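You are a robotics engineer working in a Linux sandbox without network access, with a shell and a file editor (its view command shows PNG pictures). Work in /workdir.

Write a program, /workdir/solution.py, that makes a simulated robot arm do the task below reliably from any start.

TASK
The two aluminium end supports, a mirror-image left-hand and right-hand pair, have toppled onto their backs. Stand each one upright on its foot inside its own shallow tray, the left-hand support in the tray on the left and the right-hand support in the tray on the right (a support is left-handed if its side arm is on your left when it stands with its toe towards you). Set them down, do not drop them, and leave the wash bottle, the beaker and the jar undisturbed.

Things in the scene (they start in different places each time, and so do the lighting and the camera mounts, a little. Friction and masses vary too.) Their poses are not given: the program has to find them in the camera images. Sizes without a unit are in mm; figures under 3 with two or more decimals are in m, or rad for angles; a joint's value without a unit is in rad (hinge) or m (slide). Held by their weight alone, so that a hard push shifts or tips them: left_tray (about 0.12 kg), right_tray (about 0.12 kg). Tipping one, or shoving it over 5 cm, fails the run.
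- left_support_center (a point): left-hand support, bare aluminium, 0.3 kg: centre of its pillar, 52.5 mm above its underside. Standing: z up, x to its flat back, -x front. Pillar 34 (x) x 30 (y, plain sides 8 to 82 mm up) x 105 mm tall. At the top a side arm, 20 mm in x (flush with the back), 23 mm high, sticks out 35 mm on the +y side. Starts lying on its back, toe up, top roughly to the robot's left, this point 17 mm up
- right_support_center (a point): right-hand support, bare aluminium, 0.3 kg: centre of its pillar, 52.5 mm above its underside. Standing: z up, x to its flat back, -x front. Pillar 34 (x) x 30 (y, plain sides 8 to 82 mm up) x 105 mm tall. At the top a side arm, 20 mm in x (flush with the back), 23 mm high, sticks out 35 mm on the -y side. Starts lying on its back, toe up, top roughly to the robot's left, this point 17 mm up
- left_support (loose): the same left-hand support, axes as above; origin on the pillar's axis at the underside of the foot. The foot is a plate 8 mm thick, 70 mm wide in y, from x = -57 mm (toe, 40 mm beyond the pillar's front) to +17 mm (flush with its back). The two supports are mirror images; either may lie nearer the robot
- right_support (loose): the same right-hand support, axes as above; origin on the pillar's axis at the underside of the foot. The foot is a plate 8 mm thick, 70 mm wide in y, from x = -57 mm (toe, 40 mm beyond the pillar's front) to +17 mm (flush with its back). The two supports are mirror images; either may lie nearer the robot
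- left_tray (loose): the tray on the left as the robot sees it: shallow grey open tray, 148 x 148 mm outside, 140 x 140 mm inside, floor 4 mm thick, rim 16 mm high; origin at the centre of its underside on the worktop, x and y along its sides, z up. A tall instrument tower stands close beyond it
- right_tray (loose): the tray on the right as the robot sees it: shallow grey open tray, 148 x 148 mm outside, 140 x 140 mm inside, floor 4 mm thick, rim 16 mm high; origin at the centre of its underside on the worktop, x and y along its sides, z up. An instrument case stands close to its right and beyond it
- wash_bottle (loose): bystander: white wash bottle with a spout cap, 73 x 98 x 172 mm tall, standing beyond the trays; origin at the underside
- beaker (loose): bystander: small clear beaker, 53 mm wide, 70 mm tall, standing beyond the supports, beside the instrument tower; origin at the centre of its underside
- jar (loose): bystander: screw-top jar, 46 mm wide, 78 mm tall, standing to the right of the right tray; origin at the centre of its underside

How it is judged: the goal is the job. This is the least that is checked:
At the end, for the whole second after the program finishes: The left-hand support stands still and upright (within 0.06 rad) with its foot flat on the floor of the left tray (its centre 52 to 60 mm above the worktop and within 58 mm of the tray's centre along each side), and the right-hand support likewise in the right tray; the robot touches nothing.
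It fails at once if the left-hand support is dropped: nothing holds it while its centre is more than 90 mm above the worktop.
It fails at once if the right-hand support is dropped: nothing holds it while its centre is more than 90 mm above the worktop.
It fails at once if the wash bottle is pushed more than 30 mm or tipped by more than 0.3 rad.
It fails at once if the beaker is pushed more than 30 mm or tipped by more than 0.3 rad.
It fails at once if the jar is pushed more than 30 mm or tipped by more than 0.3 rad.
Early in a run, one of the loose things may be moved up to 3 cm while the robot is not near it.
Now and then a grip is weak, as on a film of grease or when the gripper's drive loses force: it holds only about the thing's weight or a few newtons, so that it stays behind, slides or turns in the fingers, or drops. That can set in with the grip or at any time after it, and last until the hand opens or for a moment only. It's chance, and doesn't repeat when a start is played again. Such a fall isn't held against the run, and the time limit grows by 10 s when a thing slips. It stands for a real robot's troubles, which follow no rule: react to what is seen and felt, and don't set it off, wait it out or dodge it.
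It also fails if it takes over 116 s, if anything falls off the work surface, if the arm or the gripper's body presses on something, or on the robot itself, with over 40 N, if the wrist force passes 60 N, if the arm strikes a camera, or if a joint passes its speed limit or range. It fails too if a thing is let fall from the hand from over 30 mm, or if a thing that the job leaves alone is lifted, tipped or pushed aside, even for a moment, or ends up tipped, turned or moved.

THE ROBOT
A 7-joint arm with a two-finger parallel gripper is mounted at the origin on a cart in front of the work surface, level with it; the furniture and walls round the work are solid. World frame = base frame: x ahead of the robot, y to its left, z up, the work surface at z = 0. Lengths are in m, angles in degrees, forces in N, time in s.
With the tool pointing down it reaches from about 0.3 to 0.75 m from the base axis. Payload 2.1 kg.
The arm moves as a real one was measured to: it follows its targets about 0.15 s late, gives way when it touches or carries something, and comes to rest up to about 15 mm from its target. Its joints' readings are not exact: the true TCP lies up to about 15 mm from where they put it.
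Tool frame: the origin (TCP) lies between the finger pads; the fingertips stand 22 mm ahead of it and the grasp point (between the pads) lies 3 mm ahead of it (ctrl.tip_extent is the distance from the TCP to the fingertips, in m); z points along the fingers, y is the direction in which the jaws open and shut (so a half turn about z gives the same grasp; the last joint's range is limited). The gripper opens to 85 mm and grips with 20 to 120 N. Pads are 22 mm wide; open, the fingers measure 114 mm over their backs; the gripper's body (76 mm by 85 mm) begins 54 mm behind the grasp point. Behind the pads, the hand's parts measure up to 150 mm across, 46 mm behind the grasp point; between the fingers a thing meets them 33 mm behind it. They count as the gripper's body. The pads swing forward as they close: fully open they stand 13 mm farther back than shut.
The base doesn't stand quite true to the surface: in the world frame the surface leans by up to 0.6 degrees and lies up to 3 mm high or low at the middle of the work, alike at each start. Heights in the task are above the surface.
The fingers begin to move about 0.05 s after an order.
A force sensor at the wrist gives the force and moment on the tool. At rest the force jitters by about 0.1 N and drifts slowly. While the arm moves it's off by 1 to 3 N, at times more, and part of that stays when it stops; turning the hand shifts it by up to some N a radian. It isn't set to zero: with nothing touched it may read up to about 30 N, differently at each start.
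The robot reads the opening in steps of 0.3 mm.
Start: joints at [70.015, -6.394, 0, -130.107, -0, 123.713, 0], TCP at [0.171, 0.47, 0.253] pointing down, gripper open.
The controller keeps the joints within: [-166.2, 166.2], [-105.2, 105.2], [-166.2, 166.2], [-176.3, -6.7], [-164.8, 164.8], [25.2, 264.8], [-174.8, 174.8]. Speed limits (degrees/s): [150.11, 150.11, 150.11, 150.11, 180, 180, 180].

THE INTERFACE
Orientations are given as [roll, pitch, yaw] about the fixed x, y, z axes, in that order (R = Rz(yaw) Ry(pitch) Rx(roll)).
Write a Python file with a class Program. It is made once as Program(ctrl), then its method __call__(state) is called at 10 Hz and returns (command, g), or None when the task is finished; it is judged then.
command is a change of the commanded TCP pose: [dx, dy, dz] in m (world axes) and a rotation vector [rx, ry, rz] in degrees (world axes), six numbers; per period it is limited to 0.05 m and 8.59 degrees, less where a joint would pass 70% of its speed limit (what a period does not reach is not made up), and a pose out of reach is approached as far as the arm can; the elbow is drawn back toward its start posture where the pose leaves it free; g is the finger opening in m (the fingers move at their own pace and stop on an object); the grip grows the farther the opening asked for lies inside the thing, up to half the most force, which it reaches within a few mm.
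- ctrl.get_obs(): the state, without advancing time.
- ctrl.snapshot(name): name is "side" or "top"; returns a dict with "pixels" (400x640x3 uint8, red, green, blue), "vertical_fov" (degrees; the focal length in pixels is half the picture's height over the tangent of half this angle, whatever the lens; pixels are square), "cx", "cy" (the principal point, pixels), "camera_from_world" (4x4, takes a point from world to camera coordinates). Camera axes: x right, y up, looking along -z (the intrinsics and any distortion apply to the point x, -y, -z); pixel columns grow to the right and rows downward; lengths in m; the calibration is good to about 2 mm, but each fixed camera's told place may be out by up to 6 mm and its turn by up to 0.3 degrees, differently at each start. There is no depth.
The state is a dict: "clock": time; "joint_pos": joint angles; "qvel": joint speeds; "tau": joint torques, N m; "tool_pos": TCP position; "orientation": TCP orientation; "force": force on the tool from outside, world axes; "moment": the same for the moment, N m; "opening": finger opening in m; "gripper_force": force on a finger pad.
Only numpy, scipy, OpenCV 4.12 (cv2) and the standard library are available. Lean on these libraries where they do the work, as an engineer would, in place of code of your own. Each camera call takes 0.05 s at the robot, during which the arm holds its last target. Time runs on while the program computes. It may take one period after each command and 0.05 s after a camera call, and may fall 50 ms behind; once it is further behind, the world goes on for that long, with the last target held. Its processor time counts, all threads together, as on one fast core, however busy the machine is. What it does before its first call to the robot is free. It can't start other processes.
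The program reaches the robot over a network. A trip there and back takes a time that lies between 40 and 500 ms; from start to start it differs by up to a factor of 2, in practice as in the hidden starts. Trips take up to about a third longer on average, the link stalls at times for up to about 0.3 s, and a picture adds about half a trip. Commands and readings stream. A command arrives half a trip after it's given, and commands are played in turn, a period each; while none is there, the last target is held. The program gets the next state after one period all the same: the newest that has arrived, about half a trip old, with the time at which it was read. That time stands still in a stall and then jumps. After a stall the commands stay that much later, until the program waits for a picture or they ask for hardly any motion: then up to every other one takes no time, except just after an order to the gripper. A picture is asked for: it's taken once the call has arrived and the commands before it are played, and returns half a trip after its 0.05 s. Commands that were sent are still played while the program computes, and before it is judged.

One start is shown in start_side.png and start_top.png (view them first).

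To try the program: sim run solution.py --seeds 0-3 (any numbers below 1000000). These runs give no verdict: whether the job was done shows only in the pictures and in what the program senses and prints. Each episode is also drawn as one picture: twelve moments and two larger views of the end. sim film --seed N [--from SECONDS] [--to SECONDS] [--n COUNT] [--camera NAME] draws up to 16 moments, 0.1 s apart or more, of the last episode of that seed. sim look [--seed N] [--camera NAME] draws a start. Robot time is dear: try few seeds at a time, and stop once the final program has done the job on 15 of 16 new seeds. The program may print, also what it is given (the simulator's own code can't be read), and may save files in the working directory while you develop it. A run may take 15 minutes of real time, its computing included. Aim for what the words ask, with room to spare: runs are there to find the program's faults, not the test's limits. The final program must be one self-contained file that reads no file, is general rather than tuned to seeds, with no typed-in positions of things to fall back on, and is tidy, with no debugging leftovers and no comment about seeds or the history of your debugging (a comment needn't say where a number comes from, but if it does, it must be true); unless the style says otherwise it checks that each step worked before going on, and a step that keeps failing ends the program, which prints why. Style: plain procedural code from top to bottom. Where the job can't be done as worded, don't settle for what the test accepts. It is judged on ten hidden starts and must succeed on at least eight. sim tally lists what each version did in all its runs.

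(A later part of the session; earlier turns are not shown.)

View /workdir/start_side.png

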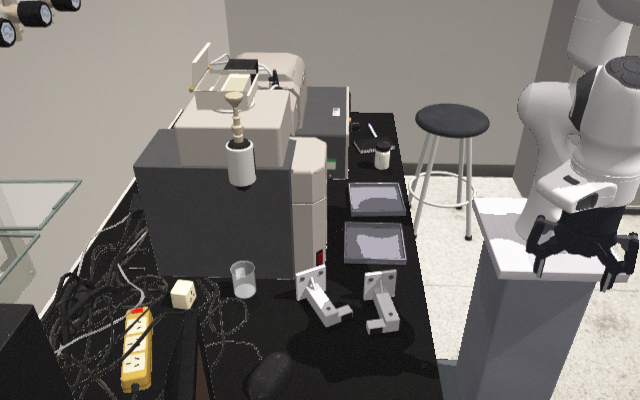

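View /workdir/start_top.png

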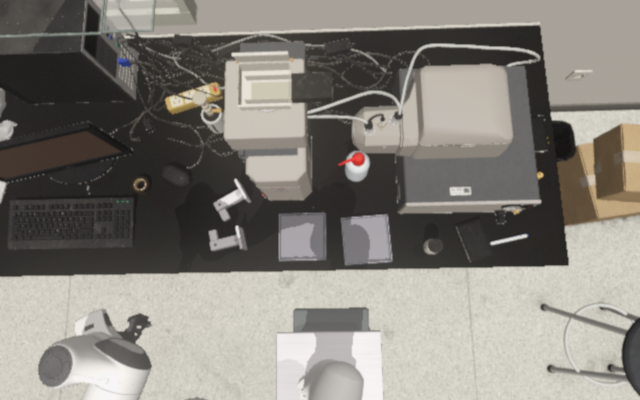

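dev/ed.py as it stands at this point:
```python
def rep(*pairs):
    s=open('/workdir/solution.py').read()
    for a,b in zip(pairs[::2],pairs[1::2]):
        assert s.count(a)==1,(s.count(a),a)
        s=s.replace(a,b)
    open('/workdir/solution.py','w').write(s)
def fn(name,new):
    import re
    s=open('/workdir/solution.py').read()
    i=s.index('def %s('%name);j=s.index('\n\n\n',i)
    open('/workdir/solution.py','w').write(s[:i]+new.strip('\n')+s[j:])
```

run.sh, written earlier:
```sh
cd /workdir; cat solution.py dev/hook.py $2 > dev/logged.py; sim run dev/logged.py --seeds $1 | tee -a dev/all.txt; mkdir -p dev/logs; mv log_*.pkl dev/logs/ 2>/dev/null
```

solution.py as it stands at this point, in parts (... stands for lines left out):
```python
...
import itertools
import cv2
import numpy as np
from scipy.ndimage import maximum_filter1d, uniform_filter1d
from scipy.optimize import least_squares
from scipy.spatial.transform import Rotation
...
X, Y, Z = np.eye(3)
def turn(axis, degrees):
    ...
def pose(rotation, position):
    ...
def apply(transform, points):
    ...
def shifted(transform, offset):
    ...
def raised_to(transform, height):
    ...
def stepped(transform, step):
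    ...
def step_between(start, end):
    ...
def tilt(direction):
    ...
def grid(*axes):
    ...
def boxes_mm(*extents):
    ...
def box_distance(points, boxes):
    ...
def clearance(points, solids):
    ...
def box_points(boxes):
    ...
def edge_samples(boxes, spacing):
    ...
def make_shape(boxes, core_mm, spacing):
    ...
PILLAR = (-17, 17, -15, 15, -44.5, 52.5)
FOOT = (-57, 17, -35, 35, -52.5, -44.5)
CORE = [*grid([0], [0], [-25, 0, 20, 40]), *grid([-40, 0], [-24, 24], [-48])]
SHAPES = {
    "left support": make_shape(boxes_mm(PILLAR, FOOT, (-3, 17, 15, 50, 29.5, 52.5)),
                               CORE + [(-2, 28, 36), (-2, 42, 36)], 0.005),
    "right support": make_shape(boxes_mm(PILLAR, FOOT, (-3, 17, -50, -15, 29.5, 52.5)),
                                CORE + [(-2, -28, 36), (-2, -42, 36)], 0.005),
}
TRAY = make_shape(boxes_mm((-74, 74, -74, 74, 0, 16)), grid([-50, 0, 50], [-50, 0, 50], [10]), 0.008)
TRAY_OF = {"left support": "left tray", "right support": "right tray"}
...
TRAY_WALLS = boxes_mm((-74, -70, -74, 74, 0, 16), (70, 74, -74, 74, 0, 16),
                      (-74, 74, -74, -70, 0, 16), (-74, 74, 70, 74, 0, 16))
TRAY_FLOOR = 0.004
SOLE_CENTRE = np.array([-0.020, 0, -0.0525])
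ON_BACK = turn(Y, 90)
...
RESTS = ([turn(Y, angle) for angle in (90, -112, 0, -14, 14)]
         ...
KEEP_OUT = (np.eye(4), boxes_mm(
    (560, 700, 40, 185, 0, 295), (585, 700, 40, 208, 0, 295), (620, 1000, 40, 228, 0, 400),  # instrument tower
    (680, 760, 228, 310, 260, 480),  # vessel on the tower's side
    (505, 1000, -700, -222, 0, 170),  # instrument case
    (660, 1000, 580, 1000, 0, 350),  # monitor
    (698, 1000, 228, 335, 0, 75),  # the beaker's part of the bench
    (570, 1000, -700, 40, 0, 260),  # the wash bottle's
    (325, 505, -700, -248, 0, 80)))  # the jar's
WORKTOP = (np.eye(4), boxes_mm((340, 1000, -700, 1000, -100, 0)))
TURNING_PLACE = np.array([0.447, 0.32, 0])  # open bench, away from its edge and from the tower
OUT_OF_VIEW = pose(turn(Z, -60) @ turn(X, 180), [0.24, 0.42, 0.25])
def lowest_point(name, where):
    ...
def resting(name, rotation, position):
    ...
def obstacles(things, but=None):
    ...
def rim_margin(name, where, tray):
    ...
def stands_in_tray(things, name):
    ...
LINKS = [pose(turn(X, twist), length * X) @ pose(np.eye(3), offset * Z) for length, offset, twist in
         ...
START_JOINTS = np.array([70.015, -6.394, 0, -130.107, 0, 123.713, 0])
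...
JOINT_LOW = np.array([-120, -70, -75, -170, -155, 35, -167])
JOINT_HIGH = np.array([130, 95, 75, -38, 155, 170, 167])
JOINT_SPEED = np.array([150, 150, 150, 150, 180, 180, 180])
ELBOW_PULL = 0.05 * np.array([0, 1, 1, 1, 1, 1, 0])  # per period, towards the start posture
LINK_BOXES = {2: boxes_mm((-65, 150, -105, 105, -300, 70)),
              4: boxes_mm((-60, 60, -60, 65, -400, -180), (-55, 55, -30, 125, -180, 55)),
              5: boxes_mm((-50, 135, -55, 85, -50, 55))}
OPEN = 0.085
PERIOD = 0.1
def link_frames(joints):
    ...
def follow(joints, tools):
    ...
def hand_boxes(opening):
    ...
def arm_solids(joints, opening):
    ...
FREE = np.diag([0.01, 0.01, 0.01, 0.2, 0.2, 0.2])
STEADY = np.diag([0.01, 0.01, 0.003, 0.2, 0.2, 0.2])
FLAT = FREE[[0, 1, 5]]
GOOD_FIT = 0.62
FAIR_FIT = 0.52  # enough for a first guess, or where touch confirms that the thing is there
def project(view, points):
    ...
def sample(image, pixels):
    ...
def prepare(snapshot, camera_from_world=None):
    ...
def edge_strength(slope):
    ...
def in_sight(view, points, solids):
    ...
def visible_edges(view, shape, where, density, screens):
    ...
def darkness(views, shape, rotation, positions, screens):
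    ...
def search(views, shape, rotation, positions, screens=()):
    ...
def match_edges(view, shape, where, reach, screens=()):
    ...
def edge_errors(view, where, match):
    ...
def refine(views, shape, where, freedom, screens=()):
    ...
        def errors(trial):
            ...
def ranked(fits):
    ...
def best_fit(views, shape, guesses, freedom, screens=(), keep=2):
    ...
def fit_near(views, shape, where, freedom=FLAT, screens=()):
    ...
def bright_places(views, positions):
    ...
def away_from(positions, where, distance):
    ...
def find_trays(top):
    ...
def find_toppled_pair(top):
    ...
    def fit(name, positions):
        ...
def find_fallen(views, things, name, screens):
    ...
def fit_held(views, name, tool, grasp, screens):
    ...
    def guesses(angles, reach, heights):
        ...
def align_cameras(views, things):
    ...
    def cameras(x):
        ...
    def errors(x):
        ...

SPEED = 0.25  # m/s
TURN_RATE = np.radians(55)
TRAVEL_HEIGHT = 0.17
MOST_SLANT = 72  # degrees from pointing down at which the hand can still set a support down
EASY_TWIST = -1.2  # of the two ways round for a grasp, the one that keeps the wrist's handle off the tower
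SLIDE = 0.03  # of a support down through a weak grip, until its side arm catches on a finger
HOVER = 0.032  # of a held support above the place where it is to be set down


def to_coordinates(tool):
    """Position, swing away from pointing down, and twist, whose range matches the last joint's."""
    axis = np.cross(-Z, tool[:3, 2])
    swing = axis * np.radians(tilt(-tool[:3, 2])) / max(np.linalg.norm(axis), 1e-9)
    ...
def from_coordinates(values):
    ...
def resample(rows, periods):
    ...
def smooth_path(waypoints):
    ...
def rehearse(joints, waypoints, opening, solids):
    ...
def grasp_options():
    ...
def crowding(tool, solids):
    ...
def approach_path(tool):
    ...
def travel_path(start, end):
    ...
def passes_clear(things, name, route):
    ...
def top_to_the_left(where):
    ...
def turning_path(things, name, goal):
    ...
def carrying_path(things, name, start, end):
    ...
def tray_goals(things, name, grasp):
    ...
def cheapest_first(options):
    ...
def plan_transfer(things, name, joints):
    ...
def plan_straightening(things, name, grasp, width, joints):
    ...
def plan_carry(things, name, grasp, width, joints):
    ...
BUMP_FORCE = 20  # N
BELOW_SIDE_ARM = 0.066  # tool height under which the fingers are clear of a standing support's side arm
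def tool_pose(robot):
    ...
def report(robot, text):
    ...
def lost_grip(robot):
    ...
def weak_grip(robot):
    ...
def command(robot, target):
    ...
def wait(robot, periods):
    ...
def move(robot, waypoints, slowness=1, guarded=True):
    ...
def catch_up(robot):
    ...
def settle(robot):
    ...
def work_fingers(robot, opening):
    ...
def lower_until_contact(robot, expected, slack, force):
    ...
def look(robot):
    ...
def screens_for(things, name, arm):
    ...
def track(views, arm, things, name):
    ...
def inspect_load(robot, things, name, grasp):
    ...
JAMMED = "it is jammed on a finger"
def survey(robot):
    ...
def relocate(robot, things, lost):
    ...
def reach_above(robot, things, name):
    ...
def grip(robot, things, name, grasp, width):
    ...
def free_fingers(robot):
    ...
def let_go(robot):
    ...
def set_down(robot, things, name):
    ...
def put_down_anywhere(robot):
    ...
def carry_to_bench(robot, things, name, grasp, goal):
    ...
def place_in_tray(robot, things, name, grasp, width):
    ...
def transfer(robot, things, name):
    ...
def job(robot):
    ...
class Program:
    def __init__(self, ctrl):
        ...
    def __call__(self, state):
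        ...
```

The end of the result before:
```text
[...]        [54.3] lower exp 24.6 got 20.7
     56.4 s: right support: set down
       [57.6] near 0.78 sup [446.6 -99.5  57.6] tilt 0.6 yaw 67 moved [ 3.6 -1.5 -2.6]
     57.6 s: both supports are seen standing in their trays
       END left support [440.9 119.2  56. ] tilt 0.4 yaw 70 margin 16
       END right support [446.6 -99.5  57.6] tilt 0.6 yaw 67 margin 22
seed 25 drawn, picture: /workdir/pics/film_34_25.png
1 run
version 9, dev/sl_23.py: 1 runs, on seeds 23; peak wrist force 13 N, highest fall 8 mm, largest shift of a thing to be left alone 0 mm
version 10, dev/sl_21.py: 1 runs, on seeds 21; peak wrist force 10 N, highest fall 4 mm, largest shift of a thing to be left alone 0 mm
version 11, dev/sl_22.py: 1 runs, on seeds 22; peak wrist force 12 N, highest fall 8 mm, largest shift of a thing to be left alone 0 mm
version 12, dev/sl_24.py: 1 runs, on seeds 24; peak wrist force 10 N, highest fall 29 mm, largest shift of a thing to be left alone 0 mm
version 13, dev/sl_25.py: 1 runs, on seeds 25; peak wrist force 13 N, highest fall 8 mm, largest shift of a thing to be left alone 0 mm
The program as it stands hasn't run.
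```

```bash
cd /workdir; sed -i 's/^HOVER = 0.032/HOVER = 0.045/' solution.py
cat > dev/weak.py <<'E'
_P2=Program
class Program(_P2):
    n=0;grips=0;last=1
    def __call__(s,st):
        return _P2.__call__(s,st)
_wg=weak_grip;CNT=[0]
def weak_grip(r):
    CNT[0]+=1
    return CNT[0]==2 or _wg(r)
E
bash dev/run.sh 26 dev/weak.py | cut -c1-150; awk 'length>120{print FILENAME": "FNR}' solution.py; sed -n '/^# -.* planning/,$p' solution.py
```

```text
seed 26: ran (90.13 s, 10.01 s of it while the program computed)
  peaks (forces smoothed over 0.04 s; joint_speed as a share of its limit): {'wrist_N': 15.57, 'joint_speed': 0.52}
  printed:
       [0.0] plan right support [422.4 323.7  17. ] tilt 90.0 yaw 100 0.24s ('slant 45', 0.03, '[ 476.2 -118.4   56.5] tilt 0.0 yaw 40')
    log_41347.pkl
       [6.5] near 0.84 tray [394.9  67.8   0. ] tilt 0.0 yaw -4 moved [-27.4   2.1   0. ]
       [11.2] lower exp 28.2 got 25.1
       [17.3] held 0.81 [441.9 319.1 105.9] tilt 5.5 yaw 89 dev [-6.4  9.4 -2.4 -1.1  0.4 -0.4] q [  18.   13.    7. -136.   74.  143.   52.] gf 63
       [21.6] lower exp 104.0 got 47.6
     23.6 s: right support: the grip is too weak to carry it
       [26.7] fallen 0.86 [444.4 317.6  51.9] tilt 0.8 yaw 89
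       [26.7] plan right support [444.4 317.6  51.9] tilt 0.8 yaw 89 0.66s ('slant 0', 0.034, '[ 441.2 -127.8   56.5] tilt 0.0 yaw 170')
       [41.7] held 0.81 [448.8 325.1 108.2] tilt 2.4 yaw 86 dev [ 1.9  4.8 -3.1  1.6 -1.5 -2.3] q [  37.   11.   -1. -126.    1.  137. -144.] gf 61
       [49.5] held 0.74 [ 435.6 -109.2   99. ] tilt 2.8 yaw 173 dev [ 0.9 18.5 -1.7  2.5 -2.4  1.1] q [ -12.   -2.   -4. -145.   -3.  143.   82.] gf 6
       [51.8] held 0.71 [ 440.2 -126.2  102.9] tilt 0.9 yaw 170 dev [-0.9 -0.5 -0.8 -0.8  0.4  0.2] q [ -14.   -2.   -3. -144.   -7.  143.   87.] gf 6
       [55.3] lower exp 45.9 got 47.0
     57.7 s: right support: set down
       [58.9] plan left support [600.3 312.9  16.2] tilt 90.2 yaw 100 0.22s ('slant 45', 0.03, '[398.5  87.6  56.5] tilt 0.0 yaw 80')
       [68.7] lower exp 22.3 got 16.8
       [75.2] held 0.79 [437.5 320.7 103.9] tilt 5.3 yaw 88 dev [-5.8 12.  -2.4 -2.3  0.8 -2.4] q [  17.   13.    7. -137.   75.  141.   48.] gf 62
       [78.5] held 0.77 [395.3  76.1  88.7] tilt 0.2 yaw 71 dev [ -1.7 -10.2 -12.6  -0.1  -0.7   0.7] q [  -2.    1.   -8. -156.   76.  132.   31.] gf
       [81.0] held 0.71 [404.   89.6 103.6] tilt 1.7 yaw 81 dev [ 0.4  0.6  0.8 -1.2  0.1  1.1] q [  -4.    2.   -5. -152.   69.  127.   31.] gf 66
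       [84.8] lower exp 46.0 got 45.0
     87.2 s: left support: set down
       [88.3] near 0.78 sup [407.2  95.7  55.6] tilt 0.1 yaw 81 moved [ 3.2  6.1 -2. ]
     88.3 s: both supports are seen standing in their trays
       END left support [407.2  95.7  55.6] tilt 0.1 yaw 81 margin 21
       END right support [ 443.4 -129.1   56. ] tilt 1.0 yaw 173 margin 28
seed 26 drawn, picture: /workdir/pics/film_35_26.png
1 run
# ---------------------------------------------------------------- planning

SPEED = 0.25  # m/s
TURN_RATE = np.radians(55)
TRAVEL_HEIGHT = 0.17
MOST_SLANT = 72  # degrees from pointing down at which the hand can still set a support down
EASY_TWIST = -1.2  # of the two ways round for a grasp, the one that keeps the wrist's handle off the tower
SLIDE = 0.03  # of a support down through a weak grip, until its side arm catches on a finger
HOVER = 0.045  # of a held support above the place where it is to be set down


def to_coordinates(tool):
    """Position, swing away from pointing down, and twist, whose range matches the last joint's."""
    axis = np.cross(-Z, tool[:3, 2])
    swing = axis * np.radians(tilt(-tool[:3, 2])) / max(np.linalg.norm(axis), 1e-9)
    ahead = turn(Z, -20) @ cv2.Rodrigues(-swing)[0] @ tool[:3, 0]
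    return np.r_[tool[:3, 3], swing[:2], np.arctan2(ahead[1], ahead[0])]


def from_coordinates(values):
    swing = cv2.Rodrigues(np.r_[values[3:5], 0])[0]
    return pose(swing @ turn(Z, 20 + np.degrees(values[5])) @ turn(X, 180), values[:3])


def resample(rows, periods):
    """Interpolates rows, which lie the given numbers of periods apart, at about every period."""
    times = np.r_[0, np.cumsum(periods)]
    ticks = np.linspace(0, times[-1], int(np.ceil(times[-1])) + 1)
    return np.stack([np.interp(ticks, times, column) for column in rows.T], 1)


def smooth_path(waypoints):
    """Tool coordinates, a period apart, through the waypoints with eased ends and rounded corners."""
    rows = np.array([to_coordinates(tool) for tool in waypoints])
    steps = np.diff(rows, axis=0)
    seconds = np.maximum(np.linalg.norm(steps[:, :3], axis=1) / SPEED,
                         np.linalg.norm(steps[:, 3:], axis=1) / TURN_RATE)
    rows = np.pad(resample(rows, seconds / PERIOD + 1e-3), ((2, 2), (0, 0)), mode="edge")
    return uniform_filter1d(rows, 5, axis=0, mode="nearest")


def rehearse(joints, waypoints, opening, solids):
    """The joints at the end of a path, or None if a joint nears its limit or the hand an obstacle."""
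    tools = [from_coordinates(row) for row in smooth_path(waypoints)]
    angles = follow(joints, tools)
    if np.any((angles < np.minimum(JOINT_LOW, joints - 2)) | (angles > np.maximum(JOINT_HIGH, joints + 2))):
        return None
    hand, wrist = box_points(hand_boxes(opening)), box_points(LINK_BOXES[5])
    swept = [apply(tool, hand) for tool in tools[::-3]] + [apply(link_frames(q)[5], wrist) for q in angles[::-3]]
    return angles[-1] if clearance(np.vstack(swept), solids) > 0.003 else None


def grasp_options():
    """Tool poses in a support's frame, each with the width gripped and a cost that ranks them."""
    for side, slant, flip in itertools.product((-X, X, -Y, Y), (0, 45, 55, 62, 75, 90), (1, -1)):
        across_sides = side[0] != 0
        forward = -(np.cos(np.radians(slant)) * Z + np.sin(np.radians(slant)) * side)
        jaws = flip * np.cross(Z, side)
        rotation = np.column_stack([np.cross(jaws, forward), jaws, forward])
        if slant:
            middle = (0.010 if across_sides else 0.006) * side + (0.005 if slant > 70 else -0.005) * Z
            yield pose(rotation, middle), 0.030 if across_sides else 0.034, abs(slant - 55) / 25
        if not across_sides:
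            yield pose(rotation, (0.011 if slant else 0) * side + 0.035 * Z), 0.034, 1.0


def crowding(tool, solids):
    """A cost that grows as the open hand, at or backed off from a pose, nears the solids or the worktop."""
    boxes = hand_boxes(OPEN)
    outline = np.vstack([apply(where, box_points(boxes)) for where in (tool, approach_path(tool)[1])])
    room = min(clearance(outline, solids), clearance(apply(tool, box_points(boxes[2:])), [WORKTOP]) + 0.005)
    return np.inf if room < 0.004 else 4 * max(0, 1 - room / 0.028) ** 2


def approach_path(tool):
    """The poses from which a grasp is approached: one above it that leaves it in view, then a near one."""
    near = shifted(tool, -0.05 * tool[:3, 2])
    return [shifted(near, 0.08 * Z), near]


def travel_path(start, end):
    """Waypoints for the empty hand: above the things, round the tower, and pointing down midway."""
    step = step_between(start, end)
    if np.linalg.norm(step[:2]) < 0.06 and np.linalg.norm(step[3:]) < 0.6:
        return [end]
    first, last = (to_coordinates(raised_to(tool, TRAVEL_HEIGHT)) for tool in (start, end))
    for values in (first, last):
        if values[1] < 0.2:
            values[0] = min(values[0], TURNING_PLACE[0])
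    middle = (first + last) / 2
    first[3:5] *= 0.7
    middle[0], middle[3:5] = min(middle[0], TURNING_PLACE[0]), 0
    if max(first[0], last[0]) > 0.5:
        middle[1] = max(middle[1], 0.27)
    middle[:2] *= max(1, 0.42 / np.linalg.norm(middle[:2]))
    return [from_coordinates(values) for values in (first, middle, last)] + [end]


def passes_clear(things, name, route):
    """Whether a support carried through these poses stays away from the trays and the other support."""
    swept = [apply(stepped(start, share * step_between(start, end)), SHAPES[name]["coarse"][0])
             for start, end in itertools.pairwise(route) for share in np.linspace(0, 1, 15)]
    return clearance(np.vstack(swept), obstacles(things, name)[1:]) > 0.026


def top_to_the_left(where):
    """A lying support's rotation once it is swung round so that its top points to the left."""
    return turn(Z, np.degrees(np.arctan2(where[0, 2], where[1, 2]))) @ where[:3, :3]


def turning_path(things, name, goal):
    """Support poses that lift it and, if it has to be stood up, do that over open bench."""
    start = things[name]
    if tilt(start[:3, 2]) < 30 or tilt(goal[:3, 2]) > 30:
        return [shifted(start, 0.06 * Z)]
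    lying = top_to_the_left(start)
    upright = turn(X, tilt(lying[:, 2])) @ lying
    for lift in (0.06, 0.08, 0.1):
        route = [shifted(start, lift * Z + 0.012 * Y)]  # a little to the left, away from the tower
        route += [resting(name, rotation, TURNING_PLACE + lift * Z) for rotation in (lying, upright)]
        if passes_clear(things, name, route):
            break
    return route


def carrying_path(things, name, start, end):
    """Support poses from start to end, as low as the other things allow even if it slides down."""
    for height in np.arange(0.125, 0.23, 0.02):
        route = [raised_to(start, height), raised_to(end, height)]
        if passes_clear(things, name, [shifted(where, -SLIDE * Z) for where in route]):
            break
    return route + [end]


def tray_goals(things, name, grasp):
    """Upright poses in the middle of the tray that leave room for the hand, with costs, cheapest first.

    The hand best leans to the right and a little towards the robot: the arm is at ease there and
    both cameras see the support.
    """
    tray = things[TRAY_OF[name]]
    goals = []
    for yaw in range(0, 360, 10):
        goal = pose(turn(Z, yaw), tray[:3, 3] + TRAY_FLOOR * Z - turn(Z, yaw) @ SOLE_CENTRE)
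        tool = goal @ grasp
        slant = tilt(-tool[:3, 2])
        heading = turn(Z, -75) @ (tool[:3, 2] if slant > 20 else -tool[:3, 0])
        off = abs(np.degrees(np.arctan2(heading[1], heading[0])))
        if slant < MOST_SLANT and off < (60 if slant > 20 else 180):
            skew = 0.035 - rim_margin(name, goal, tray)
            goals.append((off / 30 + 50 * skew + crowding(tool, obstacles(things, name)), goal))
    return cheapest_first(goals)


def cheapest_first(options):
    return sorted((option for option in options if np.isfinite(option[0])), key=lambda option: option[0])


def plan_transfer(things, name, joints):
    """The best grasp, width gripped and goal pose whose whole motion is clear, or None.

    The goal is in the tray if possible, else on the open bench, where it can be gripped another way.
    """
    start, solids = things[name], obstacles(things, name)
    spots = [resting(name, top_to_the_left(start), TURNING_PLACE + offset)
             for offset in grid([0, -0.03], [0, 0.07, 0.14], [0])]
    options = []
    for grasp, width, cost in grasp_options():
        tool = start @ grasp
        from_above = tilt(-tool[:3, 2]) < 60 and abs(tool[2, 1]) < 0.45
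        if from_above and clearance(SHAPES[name]["fine"][0], [(grasp, hand_boxes(OPEN))]) > 0.004:
            cost += crowding(tool, solids) + 0.2 * abs(to_coordinates(tool)[5] - EASY_TWIST)
            if np.isfinite(cost):
                on_bench = cheapest_first((10 + crowding(spot @ grasp, solids), spot) for spot in spots)
                goals = tray_goals(things, name, grasp)[:6:2] + on_bench[:1]
                options += [(cost + extra, grasp, width, goal) for extra, goal in goals]
    here = link_frames(joints)[-1]
    for _, grasp, width, goal in cheapest_first(options):
        above, near = approach_path(start @ grasp)
        at_grasp = rehearse(joints, [here, *travel_path(here, above), near, start @ grasp], OPEN, solids)
        if at_grasp is not None:
            route = [start] + turning_path(things, name, goal)
            route += carrying_path(things, name, route[-1], goal)
            if rehearse(at_grasp, [where @ grasp for where in route], width, solids) is not None:
                return grasp, width, goal
    return None


def plan_straightening(things, name, grasp, width, joints):
    """Clear tool waypoints that right a support which hangs askew, where it is, or None."""
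    start = things[name]
    axis = np.cross(start[:3, 2], Z)
    upright = turn(axis / np.linalg.norm(axis), tilt(start[:3, 2])) @ start[:3, :3]
    tool = raised_to(pose(upright, start[:3, 3]), 0.1) @ grasp
    if tilt(-tool[:3, 2]) > MOST_SLANT:
        return None
    return None if rehearse(joints, [start @ grasp, tool], width, obstacles(things, name)) is None else [tool]


def plan_carry(things, name, grasp, width, joints):
    """Clear tool waypoints that bring the held support upright over the middle of its tray, or None."""
    start = things[name]
    for _, goal in tray_goals(things, name, grasp):
        route = [shifted(goal, HOVER * Z)]
        if np.linalg.norm(step_between(start, goal)[:2]) > 0.05:
            route = carrying_path(things, name, start, route[0])
        waypoints = [where @ grasp for where in route]
        if rehearse(joints, [start @ grasp, *waypoints], width, obstacles(things, name)) is not None:
            return waypoints
    return None


# ---------------------------------------------------------------- moving and sensing

BUMP_FORCE = 20  # N
BELOW_SIDE_ARM = 0.066  # tool height under which the fingers are clear of a standing support's side arm


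def tool_pose(robot):
    state = robot["state"]
    return pose(Rotation.from_euler("xyz", state["orientation"], degrees=True).as_matrix(), state["tool_pos"])


def report(robot, text):
    print(f"{robot['state']['clock']:5.1f} s: {text}")


def lost_grip(robot):
    return robot["fingers"] == 0 and robot["state"]["opening"] < 0.005


def weak_grip(robot):
    return robot["state"]["gripper_force"] < 35


def command(robot, target):
    step = step_between(robot["target"], target)
    robot["target"] = target
    yield np.r_[step[:3], np.degrees(step[3:])], robot["fingers"]


def wait(robot, periods):
    for _ in range(periods):
        yield from command(robot, robot["target"])


def move(robot, waypoints, slowness=1, guarded=True):
    """Runs through the waypoints, slower where a joint would hurry.

    Stops early and gives False if the load is lost or, when guarded, the hand bumps into something.
    """
    rows = smooth_path([robot["target"], *waypoints])
    angles = follow(robot["joints"], [from_coordinates(row) for row in rows])
    haste = (np.abs(np.diff(angles, axis=0)) / (0.55 * JOINT_SPEED * PERIOD)).max(1)
    periods = np.clip(maximum_filter1d(haste, 3), slowness, 4)
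    force = robot["state"]["force"]
    for row, joints in zip(resample(rows, periods)[1:], resample(angles, periods)[1:]):
        bumped = guarded and np.linalg.norm(robot["state"]["force"] - force) > BUMP_FORCE
        if bumped or lost_grip(robot):
            return False
        robot["joints"] = joints
        yield from command(robot, from_coordinates(row))
    return True


def catch_up(robot):
    """Takes the pose at which the arm has come to rest as the start of the next motion."""
    robot["target"], robot["joints"] = tool_pose(robot), robot["state"]["joint_pos"]


def settle(robot):
    """Waits until the commands on their way are played and the arm is still."""
    yield from wait(robot, 5)
    for _ in range(15):
        if np.abs(robot["state"]["qvel"]).max() < 2:
            break
        yield from wait(robot, 1)


def work_fingers(robot, opening):
    """Opens or closes the hand and waits until the fingers have got there or stopped on something."""
    robot["fingers"] = opening
    first = last = robot["state"]
    for _ in range(25):
        yield from wait(robot, 1)
        state = robot["state"]
        stopped = state["clock"] > last["clock"] and abs(state["opening"] - last["opening"]) < 0.0005
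        if stopped and (abs(state["opening"] - first["opening"]) > 0.003 or abs(state["opening"] - opening) < 0.003):
            return
        last = state


def lower_until_contact(robot, expected, slack, force):
    """Lowers the hand straight down until it is held up; gives how far it went, or None if it met nothing.

    Within `slack` of the `expected` drop, `force` counts as contact; sooner it takes a firm push.
    """
    start, forces = robot["state"]["tool_pos"], []
    for _ in range(int((expected + slack + 0.04) / 0.002)):
        back = start - robot["state"]["tool_pos"]
        forces.append(robot["state"]["force"][2])
        needed = force if back[2] > expected - slack else max(force, 7)
        if min(forces[-2:]) - np.median(forces[:4]) > needed or lost_grip(robot):
            return back[2]
        yield from command(robot, shifted(robot["target"], np.r_[0.1 * back[:2], -0.002]))
    return None


def look(robot):
    """Both cameras' views with the arm at rest, and the arm's solids, which hide things from them."""
    yield from wait(robot, 3)
    snapshots = [robot["ctrl"].snapshot(camera) for camera in ("top", "side")]
    robot["state"] = robot["ctrl"].get_obs()
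    catch_up(robot)
    views = [prepare(snapshot, camera) for snapshot, camera in zip(snapshots, robot["cameras"])]
    return views, arm_solids(robot["joints"], robot["state"]["opening"])


def screens_for(things, name, arm):
    return arm + [(things[other], SHAPES[other]["boxes"]) for other in TRAY_OF if other in things and other != name]


def track(views, arm, things, name):
    """Updates a resting thing's pose; tells whether it was seen near where it last was."""
    freedom = STEADY if name in TRAY_OF else FLAT
    score, where = fit_near(views, SHAPES[name], things[name], freedom, screens_for(things, name, arm))
    if score > GOOD_FIT:
        things[name] = where
    return score > GOOD_FIT


def inspect_load(robot, things, name, grasp):
    """Measures the held support and its tray; gives the grasp as it now is, or None if not seen."""
    if lost_grip(robot):
        return None
    views, arm = yield from look(robot)
    score, where = fit_held(views, name, robot["target"], grasp, screens_for(things, name, arm))
    if score < FAIR_FIT or lost_grip(robot):
        return None
    things[name] = where
    track(views, arm, things, TRAY_OF[name])
    return np.linalg.inv(where) @ robot["target"]


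# ---------------------------------------------------------------- the steps of the job

JAMMED = "it is jammed on a finger"


def survey(robot):
    """The poses of the trays and the supports at the start, or None; also aligns the cameras."""
    for _ in range(3):
        views = [prepare(robot["ctrl"].snapshot(camera)) for camera in ("top", "side")]
        fits = find_toppled_pair(views[0]) + find_trays(views[0])
        things = {name: where for name, (_, where) in zip(SHAPES, fits)}
        if min(score for score, _ in fits) > FAIR_FIT:
            robot["cameras"] = align_cameras(views, things)
            views = [{**view, "camera_from_world": camera} for view, camera in zip(views, robot["cameras"])]
            fits = [fit_near(views, SHAPES[name], where) for name, where in things.items()]
            if min(score for score, _ in fits) > GOOD_FIT:
                return {name: where for name, (_, where) in zip(SHAPES, fits)}
        yield from wait(robot, 5)
    return None


def relocate(robot, things, lost):
    """Clears the view and finds everything anew after a mishap; tells whether all was seen."""
    yield from move(robot, travel_path(robot["target"], OUT_OF_VIEW))
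    other = next(name for name in TRAY_OF if name != lost)
    for _ in range(2):
        views, arm = yield from look(robot)
        known = {name: things[name] for name in things if name != lost}
        missing = [lost] if track(views, arm, known, other) else [other, lost]
        for name in missing:
            known.pop(name, None)
            score, where = find_fallen(views, known, name, screens_for(known, name, arm))
            if score > GOOD_FIT:
                known[name] = where
        if len(known) == len(things):
            things.update(known)
            if all(track(views, arm, things, tray) for tray in TRAY_OF.values()):
                return True
    return False


def reach_above(robot, things, name):
    """Plans a transfer and goes above the support. Gives the plan, or None and what went wrong."""
    for _ in range(3):
        planned_for = things[name]
        plan = plan_transfer(things, name, robot["joints"])
        if plan is None:
            return None, "there is no clear way to grip it"
        yield from move(robot, travel_path(robot["target"], approach_path(planned_for @ plan[0])[0]))
        views, arm = yield from look(robot)
        seen = {other: track(views, arm, things, other) for other in things
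                if other not in TRAY_OF or not stands_in_tray(things, other)}
        if not seen[name]:
            return None, "it is not where it was"
        change = step_between(planned_for, things[name])
        if np.linalg.norm(change[:3]) < 0.01 and np.linalg.norm(change[3:]) < 0.15:
            return plan, None
    return None, "it keeps moving"


def grip(robot, things, name, grasp, width):
    """Closes the fingers on the pillar. Gives what went wrong, or None."""
    tool = things[name] @ grasp
    open_tips, shut_tips = (apply(tool, box_points(hand_boxes(gap)[:2]))[:, 2].min() for gap in (OPEN, width))
    # For a grip close to the worktop the arm's height reading is too coarse, so the fingers feel for it.
    by_touch = shut_tips < 0.01
    target = shifted(tool, (0.022 - open_tips if by_touch else robot["height_error"]) * Z)
    if not ((yield from move(robot, approach_path(tool)[1:])) and (yield from move(robot, [target], slowness=2))):
        return "the hand met something on its way in"
    yield from settle(robot)
    if by_touch:
        gap = open_tips + tool_pose(robot)[2, 3] - tool[2, 3]
        drop = yield from lower_until_contact(robot, gap, 0.018, force=3)
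        if drop is None or abs(gap - drop) > 0.018:
            return "the fingers did not find the worktop beside it"
        robot["height_error"] = gap - drop
        target = shifted(tool, (robot["height_error"] + 0.001) * Z)
        yield from move(robot, [target])
        yield from settle(robot)
    miss = target[:3, 3] - tool_pose(robot)[:3, 3]
    if np.linalg.norm(miss[:2]) > 0.007 or abs(miss[2]) > 0.004:
        yield from move(robot, [shifted(robot["target"], np.clip(miss, -0.01, 0.01))])
    yield from work_fingers(robot, 0)
    yield from wait(robot, 2)
    if abs(robot["state"]["opening"] - width) > 0.004:
        return "the fingers did not close on its pillar"
    return "the grip is too weak to lift it" if weak_grip(robot) else None


def free_fingers(robot):
    """Half opens the hand round a standing support; tells whether the pads are then free of it.

    A support that has slid down can jam on a pad by its side arm. The loosened fingers are then
    pushed down the pillar to strip it off.
    """
    width = robot["state"]["opening"]
    for _ in range(3):
        yield from work_fingers(robot, width + 0.022)
        if robot["state"]["gripper_force"] < 0.5 or robot["state"]["tool_pos"][2] < BELOW_SIDE_ARM:
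            return True
        report(robot, "freeing a jammed finger")
        yield from work_fingers(robot, width + 0.005)
        before = robot["state"]
        for _ in range(25):
            now = robot["state"]
            if before["tool_pos"][2] - now["tool_pos"][2] > 0.01 or now["force"][2] - before["force"][2] > 18:
                break
            yield from command(robot, shifted(robot["target"], -0.002 * Z))
        yield from settle(robot)
        yield from move(robot, [raised_to(robot["target"], tool_pose(robot)[2, 3] - 0.004)], guarded=False)
    return False


def let_go(robot):
    """Opens the hand and backs away; tells whether it came free."""
    state = robot["state"]
    may_be_jammed = 0.02 < state["opening"] < 0.04 and state["tool_pos"][2] > BELOW_SIDE_ARM
    if may_be_jammed and not (yield from free_fingers(robot)):
        return False
    yield from work_fingers(robot, OPEN)
    yield from move(robot, approach_path(robot["target"])[::-1], guarded=False)
    return True


def set_down(robot, things, name):
    """Lowers the held support until it lands; tells whether it got down to the tray's floor."""
    where = things[name]
    gap = lowest_point(name, where) - TRAY_FLOOR
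    drop = yield from lower_until_contact(robot, gap, 0.008, force=2.5)
    if drop is None or drop < gap - 0.008 or lost_grip(robot):
        return False
    things[name] = shifted(where, -gap * Z)
    yield from command(robot, shifted(robot["target"], 0.005 * Z))  # takes back the push that is under way
    return True


def put_down_anywhere(robot):
    """Lowers whatever is still held until it bears on something, so that letting go does not drop it."""
    yield from settle(robot)
    yield from lower_until_contact(robot, tool_pose(robot)[2, 3], 0, force=7)
    yield from command(robot, shifted(robot["target"], 0.008 * Z))


def carry_to_bench(robot, things, name, grasp, goal):
    """Brings a support that cannot be stood up as it is gripped over the open bench."""
    grasp = yield from inspect_load(robot, things, name, grasp)
    if grasp is None:
        return "it slipped from the fingers"
    route = carrying_path(things, name, things[name], shifted(goal, HOVER * Z))
    yield from move(robot, [where @ grasp for where in route])
    return "it is put on the bench to be gripped another way"


def place_in_tray(robot, things, name, grasp, width):
    """Carries the held support to its tray, centres it by sight and sets it down.

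    Gives what went wrong, or None.
    """
    turns = 0
    for margin in (0.014, 0.014, 0.011, 0.008, 0.006):
        grasp = yield from inspect_load(robot, things, name, grasp)
        if grasp is None:
            return "it slipped from the fingers"
        where = things[name]
        lean, room = tilt(where[:3, 2]), rim_margin(name, where, things[TRAY_OF[name]])
        if lean < 4 and room > margin:
            if (yield from set_down(robot, things, name)):
                return None
            waypoints = [shifted(robot["target"], HOVER * Z)]
        elif weak_grip(robot) and room < -0.05:
            return "the grip is too weak to carry it"
        elif lean > 15:
            turns += 1
            waypoints = plan_straightening(things, name, grasp, width, robot["joints"]) if turns < 3 else None
        else:
            waypoints = plan_carry(things, name, grasp, width, robot["joints"])
        if waypoints is None:
            return "it cannot be stood in its tray as it is now held"
        yield from move(robot, waypoints)
    return "it would not settle over its tray"


def transfer(robot, things, name):
    """One try at standing a support in its tray. Gives what went wrong, or None."""
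    plan, trouble = yield from reach_above(robot, things, name)
    if trouble:
        return trouble
    grasp, width, goal = plan
    trouble = yield from grip(robot, things, name, grasp, width)
    if not trouble:
        held_as = np.linalg.inv(things[name]) @ robot["target"]
        yield from move(robot, [where @ held_as for where in turning_path(things, name, goal)])
        if stands_in_tray({**things, name: goal}, name):
            trouble = yield from place_in_tray(robot, things, name, grasp, width)
        else:
            trouble = yield from carry_to_bench(robot, things, name, grasp, goal)
        if trouble and not lost_grip(robot):
            yield from put_down_anywhere(robot)
    return trouble if (yield from let_go(robot)) else JAMMED


def job(robot):
    catch_up(robot)
    things = yield from survey(robot)
    if things is None:
        report(robot, "stopping: the supports and the trays were not all found")
        return
    tries = dict.fromkeys(TRAY_OF, 0)
    while to_do := [name for name in TRAY_OF if not stands_in_tray(things, name)]:
        name = min(to_do, key=lambda key: (tries[key] > 2, things[key][0, 3]))
        tries[name] += 1
        if tries[name] > 4:
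            report(robot, f"stopping: four tries with the {name} failed")
            return
        trouble = yield from transfer(robot, things, name)
        report(robot, f"{name}: {trouble or 'set down'}")
        if trouble == JAMMED:
            report(robot, "stopping: the hand cannot leave without dragging it along")
            return
        if not trouble:
            views, arm = yield from look(robot)
            if all(track(views, arm, things, key) for key in things):
                continue
        if not (yield from relocate(robot, things, name)):
            report(robot, "stopping: a support or a tray is nowhere to be seen")
            return
    report(robot, "both supports are seen standing in their trays")


class Program:
    def __init__(self, ctrl):
        self.robot = {"ctrl": ctrl, "fingers": OPEN, "height_error": 0.0}
        self.steps = job(self.robot)

    def __call__(self, state):
        self.robot["state"] = state
        return next(self.steps, None)
```

```bash
cd /workdir/dev; python3 - <<'E'
from ed import *
rep('else -0.005) * Z','else -0.008) * Z',
'''    yield from work_fingers(robot, 0)
    yield from wait(robot, 2)
    if abs(robot["state"]["opening"] - width) > 0.004:
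        return "the fingers did not close on its pillar"
    return "the grip is too weak to lift it" if weak_grip(robot) else None
''','''    for _ in range(2):
        yield from work_fingers(robot, 0)
        yield from wait(robot, 2)
        if abs(robot["state"]["opening"] - width) > 0.004:
            return "the fingers did not close on its pillar"
        if not weak_grip(robot):
            return None
        yield from work_fingers(robot, OPEN)
    return "the grip is too weak to lift it"
''','''def job(robot):
''','''def job(robot):
    """Stands up the nearer support, then the other, until both are seen standing in their trays."""
''','"""Brings a support that cannot be stood up as it is gripped over the open bench."""','"""Carries a support to the open bench for a better grip. Gives why the try ends there."""')
E
cd ..; export OPENBLAS_NUM_THREADS=1; for k in 0 1 2 3; do python3 dev/t8.py ${k}00 $((k+1))00 > dev/o8$k & done; wait; cat dev/o8? | grep "NONE\|BENCH\|NOCARRY" | cut -c1-170; sim run solution.py --seeds 100-107
```

```text
4 BENCH right support {'right support': (array([0.439, 0.286]), 108), 'left support': (array([0.58 , 0.336]), 112), 'left tray': (array([0.464, 0.082]), 0), 'right tray':
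9 BENCH right support {'left support': (array([0.425, 0.097]), -96), 'right support': (array([0.608, 0.34 ]), 117), 'left tray': (array([0.421, 0.077]), 0), 'right tray':
51 BENCH right support {'left support': (array([0.445, 0.099]), -96), 'right support': (array([0.571, 0.336]), 119), 'left tray': (array([0.441, 0.08 ]), 0), 'right tray'
66 BENCH right support {'right support': (array([0.394, 0.324]), 116), 'left support': (array([0.604, 0.287]), 107), 'left tray': (array([0.443, 0.096]), 0), 'right tray'
93 BENCH right support {'right support': (array([0.413, 0.31 ]), 110), 'left support': (array([0.563, 0.348]), 115), 'left tray': (array([0.458, 0.061]), 0), 'right tray'
110 BENCH right support {'right support': (array([0.426, 0.315]), 108), 'left support': (array([0.606, 0.285]), 98), 'left tray': (array([0.425, 0.078]), 0), 'right tray'
117 BENCH right support {'left support': (array([0.433, 0.102]), -96), 'right support': (array([0.576, 0.329]), 109), 'left tray': (array([0.429, 0.082]), 0), 'right tray
119 BENCH right support {'left support': (array([0.451, 0.119]), -96), 'right support': (array([0.561, 0.319]), 118), 'left tray': (array([0.448, 0.099]), 0), 'right tray
125 BENCH right support {'left support': (array([0.44 , 0.084]), -96), 'right support': (array([0.601, 0.335]), 92), 'left tray': (array([0.436, 0.065]), 0), 'right tray'
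153 BENCH right support {'right support': (array([0.396, 0.34 ]), 110), 'left support': (array([0.609, 0.307]), 103), 'left tray': (array([0.466, 0.06 ]), 0), 'right tray
157 NONE right support {'left support': (array([0.467, 0.106]), -96), 'right support': (array([0.627, 0.262]), 101), 'left tray': (array([0.463, 0.086]), 0), 'right tray'
215 BENCH right support {'right support': (array([0.44, 0.34]), 90), 'left support': (array([0.564, 0.312]), 109), 'left tray': (array([0.464, 0.073]), 0), 'right tray': 
220 BENCH left support {'right support': (array([ 0.426, -0.065]), -96), 'left support': (array([0.6  , 0.321]), 101), 'left tray': (array([0.462, 0.066]), 0), 'right tra
234 BENCH right support {'left support': (array([0.446, 0.106]), -96), 'right support': (array([0.599, 0.34 ]), 108), 'left tray': (array([0.443, 0.086]), 0), 'right tray
269 NONE left support {'right support': (array([ 0.429, -0.112]), -96), 'left support': (array([0.627, 0.283]), 93), 'left tray': (array([0.46 , 0.078]), 0), 'right tray'
274 BENCH right support {'right support': (array([0.413, 0.34 ]), 97), 'left support': (array([0.594, 0.283]), 111), 'left tray': (array([0.424, 0.095]), 0), 'right tray'
284 NONE right support {'left support': (array([0.507, 0.072]), -148), 'right support': (array([0.591, 0.326]), 102), 'left tray': (array([0.49 , 0.062]), 0), 'right tray
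318 BENCH right support {'left support': (array([0.459, 0.107]), -96), 'right support': (array([0.589, 0.348]), 106), 'left tray': (array([0.456, 0.087]), 0), 'right tray
360 BENCH right support {'right support': (array([0.435, 0.324]), 123), 'left support': (array([0.573, 0.307]), 106), 'left tray': (array([0.452, 0.095]), 0), 'right tray
365 BENCH right support {'left support': (array([0.467, 0.099]), -96), 'right support': (array([0.563, 0.33 ]), 115), 'left tray': (array([0.464, 0.08 ]), 0), 'right tray
seed 100: ran (81.01 s, 8.93 s of it while the program computed)
  peaks (forces smoothed over 0.04 s; joint_speed as a share of its limit): {'wrist_N': 12.39, 'joint_speed': 0.52}
  printed:
     25.4 s: left support: set down
     42.5 s: right support: it slipped from the fingers
     78.3 s: right support: set down
     79.3 s: both supports are seen standing in their trays
seed 101: ran (72.88 s, 8.02 s of it while the program computed)
  peaks (forces smoothed over 0.04 s; joint_speed as a share of its limit): {'wrist_N': 9.04, 'joint_speed': 0.52}
  printed:
     14.0 s: right support: it slipped from the fingers
     44.8 s: right support: set down
     70.4 s: left support: set down
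     71.2 s: both supports are seen standing in their trays
seed 102: ran (75.7 s, 10.33 s of it while the program computed)
  peaks (forces smoothed over 0.04 s; joint_speed as a share of its limit): {'wrist_N': 11.52, 'joint_speed': 0.54}
  printed:
     28.5 s: left support: set down
     67.6 s: right support: it would not settle over its tray
     71.7 s: both supports are seen standing in their trays
seed 103: ran (59.84 s, 5.72 s of it while the program computed)
  peaks (forces smoothed over 0.04 s; joint_speed as a share of its limit): {'wrist_N': 9.89, 'joint_speed': 0.52}
  printed:
     29.2 s: right support: set down
     57.0 s: left support: set down
     58.1 s: both supports are seen standing in their trays
seed 104: ran (63.15 s, 6.49 s of it while the program computed)
  peaks (forces smoothed over 0.04 s; joint_speed as a share of its limit): {'wrist_N': 9.58, 'joint_speed': 0.53}
  printed:
     24.9 s: left support: set down
     60.5 s: right support: set down
     61.4 s: both supports are seen standing in their trays
seed 105: ran (56.12 s, 5.83 s of it while the program computed)
  peaks (forces smoothed over 0.04 s; joint_speed as a share of its limit): {'wrist_N': 10.94, 'joint_speed': 0.53}
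  printed:
     26.6 s: right support: set down
     53.5 s: left support: set down
     54.4 s: both supports are seen standing in their trays
seed 106: ran (53.67 s, 5.38 s of it while the program computed)
  peaks (forces smoothed over 0.04 s; joint_speed as a share of its limit): {'wrist_N': 7.77, 'joint_speed': 0.53}
  printed:
     25.3 s: right support: set down
     51.1 s: left support: set down
     52.0 s: both supports are seen standing in their trays
seed 107: ran (56.55 s, 5.46 s of it while the program computed)
  peaks (forces smoothed over 0.04 s; joint_speed as a share of its limit): {'wrist_N': 12.97, 'joint_speed': 0.54}
  printed:
     27.4 s: left support: set down
     53.9 s: right support: set down
     54.9 s: both supports are seen standing in their trays
seed 100 drawn, picture: /workdir/pics/film_43_100.png
seed 101 drawn, picture: /workdir/pics/film_43_101.png
seed 102 drawn, picture: /workdir/pics/film_43_102.png
seed 103 drawn, picture: /workdir/pics/film_43_103.png
seed 104 drawn, picture: /workdir/pics/film_43_104.png
seed 105 drawn, picture: /workdir/pics/film_43_105.png
seed 106 drawn, picture: /workdir/pics/film_43_106.png
seed 107 drawn, picture: /workdir/pics/film_43_107.png
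8 run
```

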